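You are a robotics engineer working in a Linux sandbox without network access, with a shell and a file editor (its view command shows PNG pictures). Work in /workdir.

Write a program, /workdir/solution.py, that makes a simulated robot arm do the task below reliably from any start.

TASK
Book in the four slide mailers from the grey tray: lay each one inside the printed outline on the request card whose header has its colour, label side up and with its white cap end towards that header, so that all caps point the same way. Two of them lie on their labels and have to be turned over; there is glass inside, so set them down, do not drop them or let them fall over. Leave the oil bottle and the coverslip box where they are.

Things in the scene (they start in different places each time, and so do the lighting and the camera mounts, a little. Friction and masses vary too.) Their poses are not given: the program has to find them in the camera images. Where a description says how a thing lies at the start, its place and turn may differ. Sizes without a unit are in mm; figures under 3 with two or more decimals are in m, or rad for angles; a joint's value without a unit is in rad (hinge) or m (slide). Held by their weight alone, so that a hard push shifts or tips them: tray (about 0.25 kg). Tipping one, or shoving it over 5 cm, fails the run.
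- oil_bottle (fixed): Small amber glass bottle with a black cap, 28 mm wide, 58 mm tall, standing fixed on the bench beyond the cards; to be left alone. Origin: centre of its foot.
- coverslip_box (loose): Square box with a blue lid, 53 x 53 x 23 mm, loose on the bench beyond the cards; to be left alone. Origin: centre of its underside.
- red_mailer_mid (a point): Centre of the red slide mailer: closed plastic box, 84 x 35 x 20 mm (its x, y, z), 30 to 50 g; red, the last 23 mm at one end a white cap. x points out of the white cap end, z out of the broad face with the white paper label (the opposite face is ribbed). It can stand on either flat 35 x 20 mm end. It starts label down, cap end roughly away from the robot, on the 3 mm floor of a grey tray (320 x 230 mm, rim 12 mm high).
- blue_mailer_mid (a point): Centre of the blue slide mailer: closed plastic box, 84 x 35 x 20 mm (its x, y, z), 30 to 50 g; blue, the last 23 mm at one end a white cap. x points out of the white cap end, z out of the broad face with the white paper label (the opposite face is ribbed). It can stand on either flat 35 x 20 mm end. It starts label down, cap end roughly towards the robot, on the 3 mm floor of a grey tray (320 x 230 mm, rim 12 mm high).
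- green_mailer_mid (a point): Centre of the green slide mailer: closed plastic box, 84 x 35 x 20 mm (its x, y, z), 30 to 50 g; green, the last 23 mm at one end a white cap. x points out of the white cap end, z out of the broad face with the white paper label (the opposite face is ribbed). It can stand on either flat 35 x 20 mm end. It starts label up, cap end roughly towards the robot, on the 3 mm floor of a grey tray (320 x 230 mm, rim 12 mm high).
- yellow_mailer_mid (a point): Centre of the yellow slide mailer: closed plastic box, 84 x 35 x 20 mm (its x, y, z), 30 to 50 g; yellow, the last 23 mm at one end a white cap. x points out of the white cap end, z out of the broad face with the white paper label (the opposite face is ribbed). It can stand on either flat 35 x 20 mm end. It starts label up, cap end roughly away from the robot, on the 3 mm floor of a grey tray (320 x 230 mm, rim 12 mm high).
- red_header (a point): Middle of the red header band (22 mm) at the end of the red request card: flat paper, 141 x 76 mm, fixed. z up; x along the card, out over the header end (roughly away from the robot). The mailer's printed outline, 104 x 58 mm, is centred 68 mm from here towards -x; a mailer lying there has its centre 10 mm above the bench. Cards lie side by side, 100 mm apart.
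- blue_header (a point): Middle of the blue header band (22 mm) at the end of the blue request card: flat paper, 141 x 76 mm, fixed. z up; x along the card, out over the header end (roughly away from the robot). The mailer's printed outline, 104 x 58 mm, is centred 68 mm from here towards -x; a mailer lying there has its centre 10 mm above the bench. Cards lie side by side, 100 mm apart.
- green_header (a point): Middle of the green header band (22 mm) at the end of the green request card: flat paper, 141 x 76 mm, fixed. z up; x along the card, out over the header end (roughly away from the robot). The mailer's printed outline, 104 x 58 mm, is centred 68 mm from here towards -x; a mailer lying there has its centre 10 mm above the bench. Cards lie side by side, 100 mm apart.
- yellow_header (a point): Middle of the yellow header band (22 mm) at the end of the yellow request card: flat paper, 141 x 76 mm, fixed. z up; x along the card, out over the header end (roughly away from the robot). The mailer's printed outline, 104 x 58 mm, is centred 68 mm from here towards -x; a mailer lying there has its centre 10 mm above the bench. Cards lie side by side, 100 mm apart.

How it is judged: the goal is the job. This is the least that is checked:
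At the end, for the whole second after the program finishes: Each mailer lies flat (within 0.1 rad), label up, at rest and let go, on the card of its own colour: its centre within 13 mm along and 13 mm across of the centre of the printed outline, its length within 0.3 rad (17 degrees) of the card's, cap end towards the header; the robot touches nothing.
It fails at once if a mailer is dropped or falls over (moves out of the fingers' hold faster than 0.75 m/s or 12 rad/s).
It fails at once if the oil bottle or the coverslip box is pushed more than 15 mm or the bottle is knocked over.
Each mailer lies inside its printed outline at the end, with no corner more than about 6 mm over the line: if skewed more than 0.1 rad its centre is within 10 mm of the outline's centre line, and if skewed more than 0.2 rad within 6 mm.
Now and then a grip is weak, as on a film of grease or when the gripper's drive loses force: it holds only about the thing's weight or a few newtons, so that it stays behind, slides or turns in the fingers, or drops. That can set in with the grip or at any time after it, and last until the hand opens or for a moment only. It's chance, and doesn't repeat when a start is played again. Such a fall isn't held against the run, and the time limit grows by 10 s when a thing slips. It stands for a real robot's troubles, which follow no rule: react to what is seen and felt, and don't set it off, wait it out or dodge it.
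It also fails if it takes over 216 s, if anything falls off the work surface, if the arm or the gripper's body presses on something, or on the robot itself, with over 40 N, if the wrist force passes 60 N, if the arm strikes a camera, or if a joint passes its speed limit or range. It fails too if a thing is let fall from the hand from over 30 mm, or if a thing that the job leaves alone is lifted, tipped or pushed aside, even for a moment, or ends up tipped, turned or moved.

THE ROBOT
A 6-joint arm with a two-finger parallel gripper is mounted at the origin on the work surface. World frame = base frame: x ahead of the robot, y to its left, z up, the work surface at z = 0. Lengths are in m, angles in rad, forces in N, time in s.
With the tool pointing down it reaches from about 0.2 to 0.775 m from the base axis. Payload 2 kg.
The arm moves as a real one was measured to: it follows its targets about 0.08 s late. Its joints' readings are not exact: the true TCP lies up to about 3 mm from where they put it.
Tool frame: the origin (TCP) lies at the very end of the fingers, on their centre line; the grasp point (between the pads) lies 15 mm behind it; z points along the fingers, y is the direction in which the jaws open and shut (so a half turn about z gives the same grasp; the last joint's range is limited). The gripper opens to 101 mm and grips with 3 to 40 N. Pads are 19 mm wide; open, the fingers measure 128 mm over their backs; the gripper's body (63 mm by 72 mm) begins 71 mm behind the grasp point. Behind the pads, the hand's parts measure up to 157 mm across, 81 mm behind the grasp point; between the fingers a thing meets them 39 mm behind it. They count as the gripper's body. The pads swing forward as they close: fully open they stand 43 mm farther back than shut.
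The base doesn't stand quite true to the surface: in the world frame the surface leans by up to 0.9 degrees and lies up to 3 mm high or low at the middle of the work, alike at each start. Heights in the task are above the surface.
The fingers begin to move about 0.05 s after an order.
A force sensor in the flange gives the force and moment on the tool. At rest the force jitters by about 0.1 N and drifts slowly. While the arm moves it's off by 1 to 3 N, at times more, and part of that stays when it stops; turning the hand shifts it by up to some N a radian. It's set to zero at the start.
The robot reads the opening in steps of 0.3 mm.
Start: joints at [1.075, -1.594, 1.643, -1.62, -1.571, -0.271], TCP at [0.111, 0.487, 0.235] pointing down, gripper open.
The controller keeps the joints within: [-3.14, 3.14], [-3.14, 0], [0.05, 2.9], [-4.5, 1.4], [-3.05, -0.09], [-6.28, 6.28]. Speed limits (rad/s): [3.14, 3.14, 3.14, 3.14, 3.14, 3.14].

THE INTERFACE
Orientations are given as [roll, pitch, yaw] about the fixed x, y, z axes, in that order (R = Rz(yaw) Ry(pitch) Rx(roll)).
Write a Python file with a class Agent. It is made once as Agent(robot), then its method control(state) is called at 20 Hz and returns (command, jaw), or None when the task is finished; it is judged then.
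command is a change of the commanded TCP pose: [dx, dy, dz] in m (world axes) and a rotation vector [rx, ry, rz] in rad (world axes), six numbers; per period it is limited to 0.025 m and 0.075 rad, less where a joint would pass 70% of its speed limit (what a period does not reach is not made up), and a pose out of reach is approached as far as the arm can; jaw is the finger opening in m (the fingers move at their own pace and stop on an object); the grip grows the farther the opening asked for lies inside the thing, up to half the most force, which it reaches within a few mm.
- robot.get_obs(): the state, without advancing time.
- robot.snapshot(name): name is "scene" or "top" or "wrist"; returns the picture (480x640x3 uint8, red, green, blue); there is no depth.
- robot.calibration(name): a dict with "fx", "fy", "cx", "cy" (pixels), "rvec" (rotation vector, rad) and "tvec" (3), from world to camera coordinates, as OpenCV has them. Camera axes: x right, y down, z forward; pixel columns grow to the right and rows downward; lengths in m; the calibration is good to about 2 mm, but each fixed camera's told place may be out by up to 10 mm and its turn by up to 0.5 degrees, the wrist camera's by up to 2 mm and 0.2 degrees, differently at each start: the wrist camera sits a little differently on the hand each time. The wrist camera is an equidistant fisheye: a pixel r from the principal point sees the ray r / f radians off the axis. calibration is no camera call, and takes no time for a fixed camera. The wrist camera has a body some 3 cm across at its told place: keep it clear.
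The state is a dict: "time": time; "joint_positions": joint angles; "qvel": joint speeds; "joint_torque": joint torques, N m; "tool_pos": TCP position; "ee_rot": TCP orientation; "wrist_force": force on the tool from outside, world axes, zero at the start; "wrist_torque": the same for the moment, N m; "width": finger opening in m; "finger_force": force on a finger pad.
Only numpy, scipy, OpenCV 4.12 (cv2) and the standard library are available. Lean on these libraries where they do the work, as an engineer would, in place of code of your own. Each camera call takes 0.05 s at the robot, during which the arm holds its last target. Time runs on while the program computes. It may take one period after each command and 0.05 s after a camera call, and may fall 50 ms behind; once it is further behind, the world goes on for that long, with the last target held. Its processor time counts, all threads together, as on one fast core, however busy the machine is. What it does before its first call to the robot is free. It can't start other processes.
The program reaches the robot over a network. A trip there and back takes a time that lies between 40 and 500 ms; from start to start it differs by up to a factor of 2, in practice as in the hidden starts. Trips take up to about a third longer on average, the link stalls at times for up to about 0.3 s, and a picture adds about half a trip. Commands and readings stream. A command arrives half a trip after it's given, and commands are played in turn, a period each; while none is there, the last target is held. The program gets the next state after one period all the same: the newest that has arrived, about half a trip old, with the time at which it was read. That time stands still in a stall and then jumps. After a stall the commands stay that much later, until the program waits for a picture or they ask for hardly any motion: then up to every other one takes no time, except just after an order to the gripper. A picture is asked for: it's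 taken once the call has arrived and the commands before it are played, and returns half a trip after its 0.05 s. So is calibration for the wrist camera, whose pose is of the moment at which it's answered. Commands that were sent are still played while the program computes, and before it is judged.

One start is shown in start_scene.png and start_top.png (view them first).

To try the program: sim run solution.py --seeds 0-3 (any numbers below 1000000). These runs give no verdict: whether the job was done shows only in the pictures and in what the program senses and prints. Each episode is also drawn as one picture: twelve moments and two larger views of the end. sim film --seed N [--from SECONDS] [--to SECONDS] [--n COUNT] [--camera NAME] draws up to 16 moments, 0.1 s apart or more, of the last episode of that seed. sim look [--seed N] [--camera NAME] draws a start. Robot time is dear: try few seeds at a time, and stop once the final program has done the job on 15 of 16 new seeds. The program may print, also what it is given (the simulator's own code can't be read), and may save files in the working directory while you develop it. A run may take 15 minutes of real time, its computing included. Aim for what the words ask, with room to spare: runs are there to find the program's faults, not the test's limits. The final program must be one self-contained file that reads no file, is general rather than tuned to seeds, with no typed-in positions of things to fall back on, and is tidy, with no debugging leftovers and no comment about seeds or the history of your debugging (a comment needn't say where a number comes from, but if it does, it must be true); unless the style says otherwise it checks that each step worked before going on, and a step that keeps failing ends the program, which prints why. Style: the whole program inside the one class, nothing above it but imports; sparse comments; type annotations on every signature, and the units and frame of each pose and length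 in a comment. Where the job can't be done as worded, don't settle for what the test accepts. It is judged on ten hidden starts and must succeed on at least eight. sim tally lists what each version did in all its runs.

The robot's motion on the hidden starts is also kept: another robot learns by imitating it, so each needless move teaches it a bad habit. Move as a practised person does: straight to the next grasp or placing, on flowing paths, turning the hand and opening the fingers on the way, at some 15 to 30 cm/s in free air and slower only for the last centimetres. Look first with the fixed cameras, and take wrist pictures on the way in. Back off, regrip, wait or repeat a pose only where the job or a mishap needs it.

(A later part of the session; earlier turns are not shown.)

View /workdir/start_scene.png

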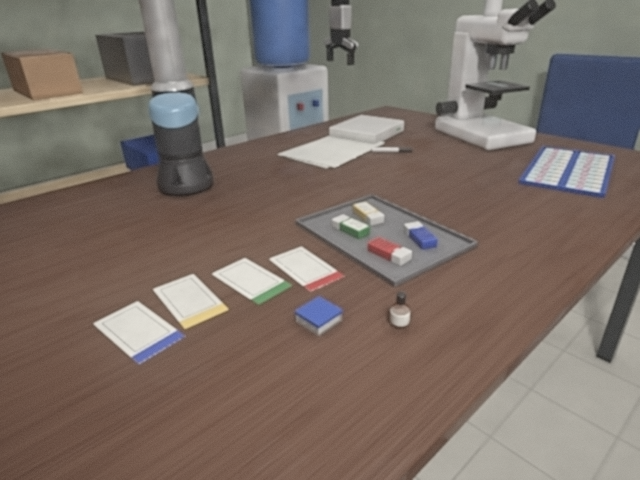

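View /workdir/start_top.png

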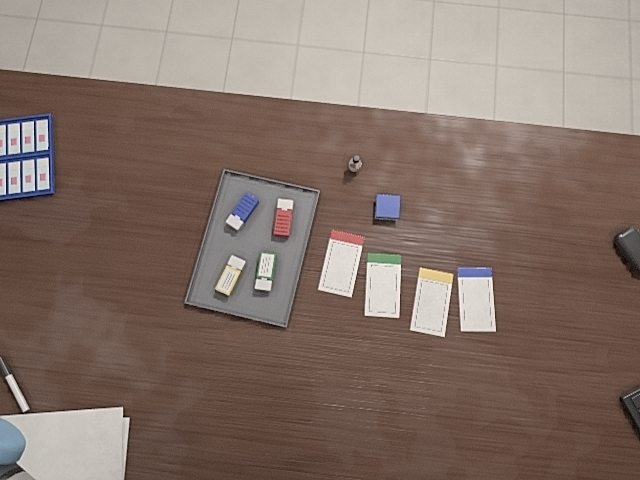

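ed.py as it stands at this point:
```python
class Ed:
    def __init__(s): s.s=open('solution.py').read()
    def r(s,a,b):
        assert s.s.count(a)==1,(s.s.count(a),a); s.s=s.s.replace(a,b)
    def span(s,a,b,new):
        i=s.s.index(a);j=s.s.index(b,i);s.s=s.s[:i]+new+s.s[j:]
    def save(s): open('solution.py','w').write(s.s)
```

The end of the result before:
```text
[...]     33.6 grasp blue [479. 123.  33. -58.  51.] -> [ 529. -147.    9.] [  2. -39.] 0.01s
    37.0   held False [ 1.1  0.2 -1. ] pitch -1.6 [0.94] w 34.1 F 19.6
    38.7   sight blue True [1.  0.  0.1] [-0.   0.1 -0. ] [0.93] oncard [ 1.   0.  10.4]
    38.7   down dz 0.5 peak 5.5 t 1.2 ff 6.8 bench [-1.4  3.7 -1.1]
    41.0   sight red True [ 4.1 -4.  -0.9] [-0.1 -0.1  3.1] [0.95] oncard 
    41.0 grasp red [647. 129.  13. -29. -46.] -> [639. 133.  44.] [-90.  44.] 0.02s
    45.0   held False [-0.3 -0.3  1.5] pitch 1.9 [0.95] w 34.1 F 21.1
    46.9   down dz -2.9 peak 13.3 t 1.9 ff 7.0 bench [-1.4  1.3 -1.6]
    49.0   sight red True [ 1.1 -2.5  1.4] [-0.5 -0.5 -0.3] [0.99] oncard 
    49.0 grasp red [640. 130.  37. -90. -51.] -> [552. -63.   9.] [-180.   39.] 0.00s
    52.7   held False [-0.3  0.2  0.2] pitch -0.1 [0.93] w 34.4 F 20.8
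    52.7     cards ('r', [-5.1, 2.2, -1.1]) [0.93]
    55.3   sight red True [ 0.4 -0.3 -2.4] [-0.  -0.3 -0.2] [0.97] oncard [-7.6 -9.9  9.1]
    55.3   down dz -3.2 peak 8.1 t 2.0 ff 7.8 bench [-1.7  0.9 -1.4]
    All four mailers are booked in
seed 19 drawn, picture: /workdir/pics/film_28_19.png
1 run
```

```bash
cd /workdir; python3 - <<'E'
from ed import Ed
e=Ed()
e.r('''        while todo :=''','''        refound = None
        while todo :=''')
e.r('''            trouble = yield from self._handle(colour)
            if trouble:
                print(f"The {colour} mailer {trouble}; looking for it")
                yield from self._recover(colour)
''','''            trouble = yield from self._handle(colour, just_seen=colour == refound)
            refound = None
            if trouble:
                print(f"The {colour} mailer {trouble}; looking for it")
                refound = colour if (yield from self._recover(colour)) else None
''')
e.r("def _handle(self, colour: str) -> Steps:","def _handle(self, colour: str, just_seen: bool) -> Steps:")
e.r('''        if not self._sight(view, colour):
            return "is not where it was expected"
''','''        if not self._sight(view, colour):
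            if not just_seen:
                return "is not where it was expected"
            self.doubtful.add(colour)
''')
e.r('''"""Finds a lost mailer again, and any other that it has knocked."""''','''"""Finds a lost mailer again, and any other that it has knocked; True if the wrist camera saw it."""''')
e.r("        yaw = self.hand[3]\n","        yaw = np.clip(self.hand[3], -4, 4)\n")
e.r('''                    raise RuntimeError(f"the {lost} mailer cannot be found")
''','''                    raise RuntimeError(f"the {lost} mailer cannot be found")
        return colour not in missing
''')
e.save()
E
cat > t3.py <<'E'
_B2=Agent
class Agent(_B2):
    cnt=None;dropped=0;n=0
    def _carry(s,c,g,goal):
        s.n+=1;s.rng=getattr(s,'rng',None) or np.random.default_rng(int(abs(s.top_lens['tvec'][0])*1e6))
        if s.dropped<5 and s.n%2==1: s.cnt=int(s.rng.integers(8,45));s.dropped+=1
        r=yield from super()._carry(c,g,goal);s.cnt=None;return r
    def control(s,st):
        r=super().control(st)
        if s.cnt is not None and r is not None:
            s.cnt-=1
            if s.cnt==0: s.say('INJECT drop',s.hand[:3]*1e3,np.degrees(s.hand[3:]))
            if -5<s.cnt<=0: return r[0],s.held_width+.0012
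        return r
E
sh dev.sh 50-52 t3.py | grep -v -E "cards|tray" | cut -c1-170
```

```text
seed 50: ran (108.02 s, 3.93 s of it while the program computed)
  peaks (forces smoothed over 0.04 s; joint_speed as a share of its limit): {'wrist_N': 36.27, 'joint_speed': 0.59}
  printed:
    /workdir/data/r37953.pkl
    3.4   sight green True [12.7  5.  -2.4] [ 0.   0.  -0.9] [0.9] oncard 
    3.4 grasp green [536. 257.   3.  -1.   0.] -> [ 563. -258.    9.] [-177.    0.] 0.00s
    5.2 INJECT drop [536.7 239.8  52.8] [-6.7  0. ]
    The green mailer slipped out of the fingers; looking for it
    7.4   search green True True [536.4 233.7  12. ] up [-0.0, -0.0, 1.0]
    7.4   sight blue True [-4.6 -0.  -1.3] [ 0.1 -0.3 -1.7] [0.99, 0.82, 0.67, 0.49, 0.33] oncard 
    7.4   sight yellow True [-1.  -1.2 -1.6] [0.1 0.1 0.5] [0.99, 0.82, 0.67, 0.49, 0.33, 0.87] oncard 
    9.5   sight yellow True [ 3.   0.8 -2.6] [-0.   0.1  1.1] [0.98] oncard 
    9.5 grasp yellow [536. 170.   3.  17.   0.] -> [ 528. -153.    9.] [ 2. -0.] 0.00s
    13.2   held False [-0.9  2.1  2. ] pitch -1.3 [0.89] w 34.4 F 19.7
    15.2   sight yellow True [ 0.6 -0.4 -1.1] [-0.   0.3  0.3] [0.9] oncard [ 0.6 -0.4  9. ]
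    15.2   down dz -1.0 peak 14.0 t 1.6 ff 7.4 bench [-1.4  0.5 -1.9]
    17.8   sight green True [ 2.6  3.9 -1.5] [-0.1  0.1 -0.3] [0.87] oncard 
    17.8 grasp green [539. 238.   3.  -4.   0.] -> [ 559. -258.    9.] [-178.    0.] 0.00s
    21.1 INJECT drop [552.4 -95.8  70.7] [-121.    0.]
    The green mailer slipped out of the fingers; looking for it
    23.2   search green True True [ 555.7 -100.9   19.8] up [-0.19, -0.14, 0.97]
    23.2   sight yellow True [-5.   0.2  1.2] [ 0.3 -0.3 -1.3] [0.48, 0.46, 0.49, 0.81, 0.49, 0.81, 0.53, 0.47, 0.71, 0.56, 0.95, 0.9] oncard [-4.3 -0.1 10.2]
    25.2   sight green True [-0.5 -2.1  0.2] [-1.4 -0.3  0.5] [0.38, 0.57, 0.62, 0.57, 0.89] oncard 
    25.2 grasp green [ 555. -105.   12. -129.  -12.] -> [ 559. -258.    9.] [-178.    0.] 0.00s
    38.1   held False [-0.6  1.2  0.7] pitch -1.5 [0.66] w 35.8 F 18.0
    39.7   sight green True [ 0.6  0.1 -0.2] [ 0.1 -0.2 -0.2] [0.97] oncard [ 0.6  0.1 10.3]
    39.7   down dz 2.6 peak 13.9 t 1.1 ff 16.3 bench [-1.3  0.9 -3. ]
    42.4   sight blue True [-4.6  5.   0.3] [-0.  -0.  -1.9] [0.97] oncard 
    42.4 grasp blue [ 655.  164.   12. -206.  -32.] -> [ 549. -358.   42.] [-151.   58.] 0.02s
    44.5 INJECT drop [629.3  38.   79.9] [-192.5  -10.1]
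    The blue mailer slipped out of the fingers; looking for it
    46.6   search blue True True [641.4   6.   10. ] up [-0.11, 0.03, -0.99]
    46.6   sight yellow True [-5.9 -1.2  1.6] [-0.2 -0.3 -2.4] [0.8, 0.65, 0.46, 0.46, 0.51, 0.32, 0.12, 0.2, 0.63, 0.37, 0.94, 0.81, 0.87, 0.58, 0.48] oncard [-5.3 -1.5 
    48.9   sight blue True [0.6 0.5 0.1] [-1.9  6.5  1.6] [0.97] oncard 
    50.5 grasp blue [ 627.    6.   11. -180.   46.] -> [ 549. -358.   42.] [-151.  -44.] 0.03s
    58.7   held True [ 1.1 -0.2  5.5] pitch -0.3 [0.7, 0.7, 0.61, 0.5, 0.55, 0.23, 0.19, 0.43, 0.13, 0.0, 0.4, 0.44] w 34.1 F 20.8
    The blue mailer has shifted in the fingers
    59.8   held False [ 1.   0.1 -1.1] pitch 0.6 [0.5, 0.5, 0.71, 0.5, 0.63, 0.4, 0.29, 0.55, 0.34, 0.28, 0.29, 0.56] w 34.1 F 20.8
    61.4   down dz 0.6 peak 11.9 t 1.3 ff 6.8 bench [-1.2  3.7 -2.9]
    63.6   sight blue True [ 1.3  1.1 -2.9] [-0.1  0.   0.3] [0.92] oncard 
    63.6 grasp blue [ 552. -356.   32. -151.   58.] -> [ 545. -357.   10.] [-180.  -32.] 0.00s
    65.4 INJECT drop [ 544.3 -356.6   61. ] [-166.7    9.5]
    The blue mailer slipped out of the fingers; looking for it
    67.8   search blue True True [ 561.5 -349.2    9.4] up [0.0, -0.0, 1.0]
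    67.8   sight green True [ 1.8 -0.7  0.7] [ 0.   0.1 -0.6] [0.97, 0.93] oncard [ 2.4 -0.7 11. ]
    69.3   sight blue True [-1.6 -0.8 -0.2] [ 0.  -0.   0.3] [0.98] oncard 
    69.3 grasp blue [ 560. -350.    1. -168.    0.] -> [ 544. -357.   10.] [-181.    0.] 0.00s
    72.0   held False [-0.2  0.1  0. ] pitch -0.6 [0.91] w 34.4 F 20.1
    73.8   sight blue True [ 0.4 -0.3 -0.2] [ 0.  -0.1 -0. ] [0.96] oncard [ 0.5 -0.4  9.1]
    73.8   down dz -0.7 peak 12.5 t 1.5 ff 7.9 bench [-1.2  3.6 -2.4]
    77.1   sight red True [ 0.4  4.1 -4.2] [-0.  -0.8  3.2] [0.98, 0.69, 0.8, 0.47] oncard 
    77.1 grasp red [ 681.  253.   10. -177.   47.] -> [554. -57.  41.] [-94. -44.] 0.03s
    80.8 INJECT drop [553.8 -55.4  67.8] [-93.8 -43.9]
    81.3   held False [ 0.8 -0.1  5.2] pitch -4.7 [0.17, 0.17, 0.51, 0.42, 0.46, 0.53, 0.37, 0.43, 0.57, 0.53, 0.51, 0.5] w 36.1 F 0.0
    97.6   down dz -6.3 peak 23.0 t 16.1 ff 6.6 bench [-1.2  0.9 -2.9]
    99.7   sight red True [ 1.1 -0.4 -2.7] [ 0.1 -0.1  0.2] [0.9] oncard 
    99.7 grasp red [555. -57.  30. -93.  51.] -> [550. -57.   9.] [ -4. -39.] 0.00s
    103.6   held False [ 1.2  0.3 -1.3] pitch -1.8 [0.91] w 34.1 F 19.8
    105.5   sight red True [ 1.1 -0.2  0.6] [-0.  -0.1 -0.4] [0.67] oncard [ 1.1 -0.1 12.3]
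    105.5   down dz -0.1 peak 10.4 t 1.5 ff 6.7 bench [-1.3  1.1 -2.9]
    All four mailers are booked in
seed 51: ran (112.07 s, 4.12 s of it while the program computed)
  peaks (forces smoothed over 0.04 s; joint_speed as a share of its limit): {'wrist_N': 41.67, 'joint_speed': 0.58}
  printed:
    /workdir/data/r21341.pkl
    3.5   sight yellow True [  3.3 -11.4  -3.4] [ 0.   0.1 -2.7] [0.97] oncard 
    3.5 grasp yellow [473. 187.   2.  -3.   0.] -> [ 536. -251.    8.] [-2.  0.] 0.00s
    6.9 INJECT drop [ 532.7 -226.3   51.8] [-2.  0.]
    7.6   held False [ 5.4 -3.7 -8.7] pitch -2.9 [0.13, 0.13, 0.42, 0.34, 0.4, 0.39, 0.42, 0.5, 0.45, 0.37, 0.57, 0.55] w 27.0 F 0.0
    The yellow mailer slipped out of the fingers; looking for it
    9.1   search yellow True True [ 527.5 -256.3    8.7] up [-0.0, 0.0, 1.0]
    10.7   sight yellow True [ 1.1 -1.5 -2.3] [-0.1 -0.1 -0.1] [0.86] oncard 
    10.7 grasp yellow [ 529. -258.   -1.  -26.    0.] -> [ 538. -254.    8.] [-2.  0.] 0.00s
    13.5   held False [-0.5  0.4  0.9] pitch -0.6 [0.92] w 34.4 F 20.1
    15.5   sight yellow True [ 0.6 -0.5 -1.2] [-0.1  0.2 -0.3] [0.9] oncard [ 0.7 -0.4  8.8]
    15.5   down dz -1.2 peak 12.6 t 1.6 ff 7.8 bench [-2.7  0.2 -0.7]
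    18.2   sight green True [-0.2  5.9 -3.7] [-0.  -0.   0.9] [0.97] oncard 
    18.2 grasp green [598. 188.   1.  33.  -0.] -> [ 491. -150.    7.] [182.   0.] 0.00s
    20.2 INJECT drop [584.1 142.8  60.6] [52.6 -0. ]
    The green mailer slipped out of the fingers; looking for it
    22.1   search green True True [560.2 142.9  18.3] up [-0.0, -1.0, -0.0]
    22.1   sight red True [-6.5  0.5 -1.9] [ 0.  -0.2  3.9] [0.82, 0.85, 0.91, 0.84, 0.85, 0.82, 0.84, 0.91, 0.58, 0.41, 0.52, 0.31, 0.95, 0.9, 0.95, 0.9, 0.95, 0.95, 0.9
    22.1   sight blue True [ 1.1 -0.5 -3.4] [-0.   0.   1.3] [0.82, 0.85, 0.91, 0.84, 0.85, 0.82, 0.84, 0.91, 0.58, 0.41, 0.52, 0.31, 0.95, 0.9, 0.95, 0.9, 0.95, 0.95, 0.
    24.1   sight green True [ 0.7 -1.  -3.4] [-0.2 -0.2 -0.4] [0.92, 0.94, 0.72, 0.72] oncard 
    24.1 grasp green [559. 137.  19.  68.  32.] -> [ 486. -150.   39.] [ 92. -58.] 0.02s
    28.1   held False [-0.6  0.2  0.4] pitch 0.6 [0.96] w 19.3 F 17.4
    29.2   down dz 2.3 peak 13.5 t 1.1 ff 7.5 bench [-2.8 -0.9 -2. ]
    31.5   sight green True [-5.4 -5.7  0.2] [-0.2 -0.3 -0.8] [0.78, 0.91] oncard 
    31.5 grasp green [ 477. -156.   34.  181.  -65.] -> [ 486. -150.    8.] [182.  25.] 0.00s
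    34.8 INJECT drop [ 491.2 -150.2   52.4] [181.5  25. ]
    35.5   held True [9.4 0.4 5.8] pitch 13.3 [0.64, 0.64, 0.32, 0.63, 0.64, 0.64, 0.63, 0.64, 0.16, 0.68, 0.68, 0.64] w 36.1 F 0.0
    The green mailer has shifted in the fingers
    36.7   held False [-7.5 -0.3 -4.5] pitch -20.6 [0.25, 0.25, 0.44, 0.47, 0.43, 0.31, 0.46, 0.29, 0.4, 0.24, 0.6, 0.57] w 27.0 F 0.0
    The green mailer slipped out of the fingers; looking for it
    38.5   search green True True [ 475.8 -160.7    7.8] up [-0.0, 0.0, -1.0]
    38.5   sight yellow True [-7.  -0.   0.8] [-0.1 -0.3  0.6] [0.97, 0.93, 0.81, 0.71, 0.85] oncard [-6.3 -0.7  9.6]
    40.5   sight green True [-0.1 -0.5  1.8] [0.  0.2 0.4] [0.62, 0.48, 0.65, 0.33] oncard 
    40.5 grasp green [ 466. -162.   10.  184.  -46.] -> [ 476. -161.   40.] [92. 44.] 0.03s
    48.7   held False [-1.4  0.2  2.1] pitch 2.4 [0.95] w 34.4 F 18.5
    50.7   down dz -3.0 peak 13.2 t 1.9 ff 7.0 bench [-3.   0.9 -1.6]
    52.8   sight green True [0.3 3.6 2. ] [-0.4 -0.1  0.2] [0.93] oncard 
    52.8 grasp green [ 476. -156.   34.   92.  -58.] -> [ 488. -150.    7.] [ 2. 32.] 0.00s
    55.0 INJECT drop [ 479.  -152.7   59.6] [39.9 -5.8]
    The green mailer slipped out of the fingers; looking for it
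    57.2   search green True True [ 490.3 -146.2    8. ] up [-0.0, 0.0, 1.0]
    57.2   sight yellow True [ 5.8  1.6 -0.1] [0.  0.1 0. ] [0.45, 0.71, 0.93, 0.9, 0.9, 0.92, 0.45, 0.74, 0.9, 0.88, 0.74, 0.47, 0.92] oncard [-0.6  1.1  9.5]
    59.2   sight green True [ 0.3  1.6 -1.2] [-0.2 -0.   0.1] [0.91] oncard 
    59.2 grasp green [ 491. -145.   -1.   43.    0.] -> [ 491. -153.    7.] [ 2. -0.] 0.00s
    62.2   held False [-1.6 -0.3  1.9] pitch -1.3 [0.97] w 34.4 F 19.0
    64.1   sight green True [-0.3 -0.5 -1.1] [-0.1  0.1 -0.1] [0.95] oncard [-0.3 -0.5  9.5]
    64.1   down dz -0.4 peak 14.4 t 1.5 ff 8.3 bench [-3.   0.3 -1.5]
    66.1   sight blue True [-0.3 -2.8 -6.1] [-0.1  0.7  1.3] [0.96] oncard 
    66.1 grasp blue [484.  93.   8.   9.  47.] -> [493.  94.  42.] [-32. -44.] 0.02s
    69.3 INJECT drop [492.7  94.9  68.3] [-32.4 -44. ]
    69.9   held False [-4.8 -0.1  2.9] pitch 1.2 [0.79] w 36.1 F 0.0
    86.0   down dz -6.3 peak 28.3 t 16.1 ff 7.1 bench [-3.2  1.2 -2.4]
    88.0   sight blue True [-1.   1.9 -1.2] [0.1 0.2 0.3] [0.93] oncard 
    88.0 grasp blue [493.  96.  31. -32.  44.] -> [ 566. -358.    8.] [ -2. -46.] 0.00s
    91.0   held False [0.8 0.1 0.1] pitch -0.8 [0.97] w 34.1 F 18.4
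    92.5   sight blue True [ 1.5 -0.4  1.5] [-0.   0.   0.5] [0.97] oncard [ 1.5 -0.3 11.4]
    92.5   down dz 2.6 peak 13.1 t 1.1 ff 6.2 bench [-3.2  2.6 -3.2]
    95.4   sight red True [ 5.7 -0.7 -0.5] [-0.   0.1  0.2] [0.97] oncard 
    95.4 grasp red [641. 116.  11.  12. -46.] -> [505. -55.  39.] [88. 44.] 0.02s
    99.4   held False [ 0.5 -0.  -0.9] pitch 0.9 [0.95] w 34.1 F 21.5
    101.3   down dz -2.7 peak 13.1 t 1.9 ff 7.1 bench [-3.3  3.7 -3.2]
    103.6   sight red True [0.8 4.8 2.9] [-0.1 -0.2 -0.1] [0.97] oncard 
    103.6 grasp red [506. -47.  36.  88. -65.] -> [503. -56.   7.] [178.  25.] 0.00s
    107.3   held False [-0.6  0.2  1. ] pitch -0.5 [0.97] w 34.4 F 21.4
    109.6   sight red True [ 0.5 -0.3 -2.2] [-0.1 -0.2  0.3] [0.99] oncard [ 0.5 -0.3  8.9]
    109.6   down dz -2.8 peak 7.1 t 1.8 ff 7.6 bench [-3.5  4.4 -3.5]
    All four mailers are booked in
seed 52: ran (76.03 s, 3.24 s of it while the program computed)
  peaks (forces smoothed over 0.04 s; joint_speed as a share of its limit): {'wrist_N': 15.09, 'joint_speed': 0.58}
  printed:
    /workdir/data/r35625.pkl
    3.7   sight green True [-3.6 10.6 -1.8] [-0.1 -0.2  0. ] [0.98] oncard 
    3.7 grasp green [571. 302.   3. 164.   0.] -> [ 559. -152.    9.] [-0.  0.] 0.00s
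    6.7 INJECT drop [563.8  41.8  77.6] [69.8  0.1]
    The green mailer slipped out of the fingers; looking for it
    8.7   search green True True [547.9  32.    9. ] up [-0.0, 0.0, 1.0]
    10.2   sight green True [ 2.1  2.7 -1.4] [-0.2 -0.2  0.5] [0.96] oncard 
    10.2 grasp green [550.  35.  -0.  61.   0.] -> [ 559. -152.    9.] [-0.  0.] 0.00s
    13.4   held False [-1.   1.   2.5] pitch -1.8 [0.92] w 34.4 F 19.6
    15.1   sight green True [ 0.5 -0.3 -0.9] [0.1 0.1 0.1] [0.88] oncard [ 0.5 -0.3  9.5]
    15.1   down dz 0.2 peak 4.9 t 1.2 ff 7.5 bench [-1.7 -0.5  0.4]
    17.4   sight yellow True [ 0.3  0.5 -3. ] [ 0.1  0.2 -2.9] [0.99] oncard 
    17.4 grasp yellow [554. 203.   2. -35.   0.] -> [ 518. -350.    8.] [-1.  0.] 0.00s
    19.5 INJECT drop [548.2 115.6  62.7] [-29.6   0.2]
    The yellow mailer slipped out of the fingers; looking for it
    21.5   search yellow True True [544.3  93.5   9.8] up [-0.0, 0.0, 1.0]
    23.6   sight yellow True [ 1.4  1.2 -2.1] [-0.1  0.1  0.1] [0.97] oncard 
    23.6 grasp yellow [556.  89.  -0. -30.   0.] -> [ 518. -350.    8.] [-1.  0.] 0.00s
    27.6   held False [-2.   0.2  3.2] pitch -2.2 [0.94] w 34.4 F 19.6
    29.2   sight yellow True [-0.3 -0.3 -1.9] [0.1 0.1 0.2] [0.6, 0.61, 0.73, 0.45, 0.09] oncard [-0.3 -0.3  8.3]
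    29.2   down dz 0.7 peak 8.7 t 1.2 ff 7.5 bench [-1.9 -0.7 -1. ]
    32.5   sight blue True [-2.4  1.5 -5.1] [-0.1  0.4 -4.7] [0.98] oncard 
    32.5 grasp blue [387. 208.   9.  19.  46.] -> [396. 211.  42.] [-33. -44.] 0.03s
    34.4 INJECT drop [387.8 208.1  57.6] [16.4 41.4]
    The blue mailer slipped out of the fingers; looking for it
    36.4   search blue True True [402.  215.9   9.4] up [0.0, 0.0, -1.0]
    36.4   sight red True [ 1.3 -0.8 -4.5] [ 0.1 -0.   2.5] [0.85, 0.98] oncard 
    38.3   sight blue True [-0.8 -0.2 -1. ] [-0.1  0.1  0.3] [0.94] oncard 
    38.3 grasp blue [393. 211.   9.  27.  46.] -> [402. -43.  39.] [ 57. -44.] 0.02s
    42.1   held False [ 1.3  0.1 -2. ] pitch 0.7 [0.83] w 34.4 F 18.4
    43.8   down dz -2.4 peak 14.2 t 1.7 ff 7.6 bench [-2.7  8.1 -2.4]
    45.9   sight blue True [-0.3 -1.8 -0.1] [-0.2 -0.1  0.2] [0.85] oncard 
    45.9 grasp blue [401. -46.  32.  57.  58.] -> [522. -50.   8.] [ -3. -32.] 0.01s
    47.6 INJECT drop [492.3 -48.6  65.2] [13.8 -6.2]
    The blue mailer slipped out of the fingers; looking for it
    50.0   search blue True True [486.6 -53.1   8.5] up [-0.0, 0.0, 1.0]
    50.0   sight green True [-3.5  1.1  1. ] [-0.2 -0.1 -0.3] [0.77, 0.74, 0.65, 0.62, 0.65, 0.59, 0.77, 0.74, 0.74, 0.77, 0.62, 0.65, 0.92] oncard [-3.   0.7 10.5]
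    51.7   sight blue True [ 1.9  0.3 -1.1] [-0.2 -0.1  0.8] [0.9] oncard 
    51.7 grasp blue [488. -53.  -0.  23.   0.] -> [521. -47.   8.] [-3.  0.] 0.00s
    54.4   held False [-0.7 -0.3  2.4] pitch -1.4 [0.91] w 34.4 F 18.7
    56.0   sight blue True [ 0.7 -0.3 -1.2] [ 0.1  0.2 -0.3] [0.88] oncard [ 0.7 -0.2  8.9]
    56.0   down dz 0.2 peak 5.2 t 1.2 ff 8.0 bench [-2.7  8.1 -2.4]
    58.4   sight red True [ 4.6  0.3 -4.8] [ 0.  -0.3  2.6] [0.96] oncard 
    58.4 grasp red [437. 313.   9.  -5. -46.] -> [449. -97.  39.] [-95.  44.] 0.02s
    61.8 INJECT drop [448.  -76.8  68.7] [-90.   39.3]
    62.5   held True [ 4.8 -0.1 -4.6] pitch -14.6 [0.75, 0.75, 0.69, 0.9, 0.76, 0.83, 0.66, 0.94, 0.39, 0.94, 0.83, 0.94] w 34.4 F 18.7
    The red mailer has shifted in the fingers
    63.7   held False [ 0.9 -0.  -1.5] pitch -0.6 [0.76] w 34.4 F 18.5
    65.6   down dz -1.7 peak 14.3 t 1.9 ff 7.4 bench [-2.8  9.1 -2.3]
    67.7   sight red True [ 0.  -4.5  1.2] [-0.2 -0.3  0.1] [0.79] oncard 
    67.7 grasp red [ 449. -101.   31.  -95.  -44.] -> [ 579. -254.    9.] [-185.   46.] 0.00s
    71.2   held False [-1.  -0.   2.2] pitch -0.3 [0.88] w 34.4 F 20.5
    73.5   sight red True [ 1.7 -0.5 -1.5] [-0.1 -0.3 -0.4] [0.9] oncard [ 1.7 -0.4  8.6]
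    73.5   down dz -1.3 peak 9.2 t 1.9 ff 7.6 bench [-2.9  8.7 -2. ]
    All four mailers are booked in
seed 50 drawn, picture: /workdir/pics/film_31_50.png
seed 51 drawn, picture: /workdir/pics/film_31_51.png
seed 52 drawn, picture: /workdir/pics/film_31_52.png
3 run
```

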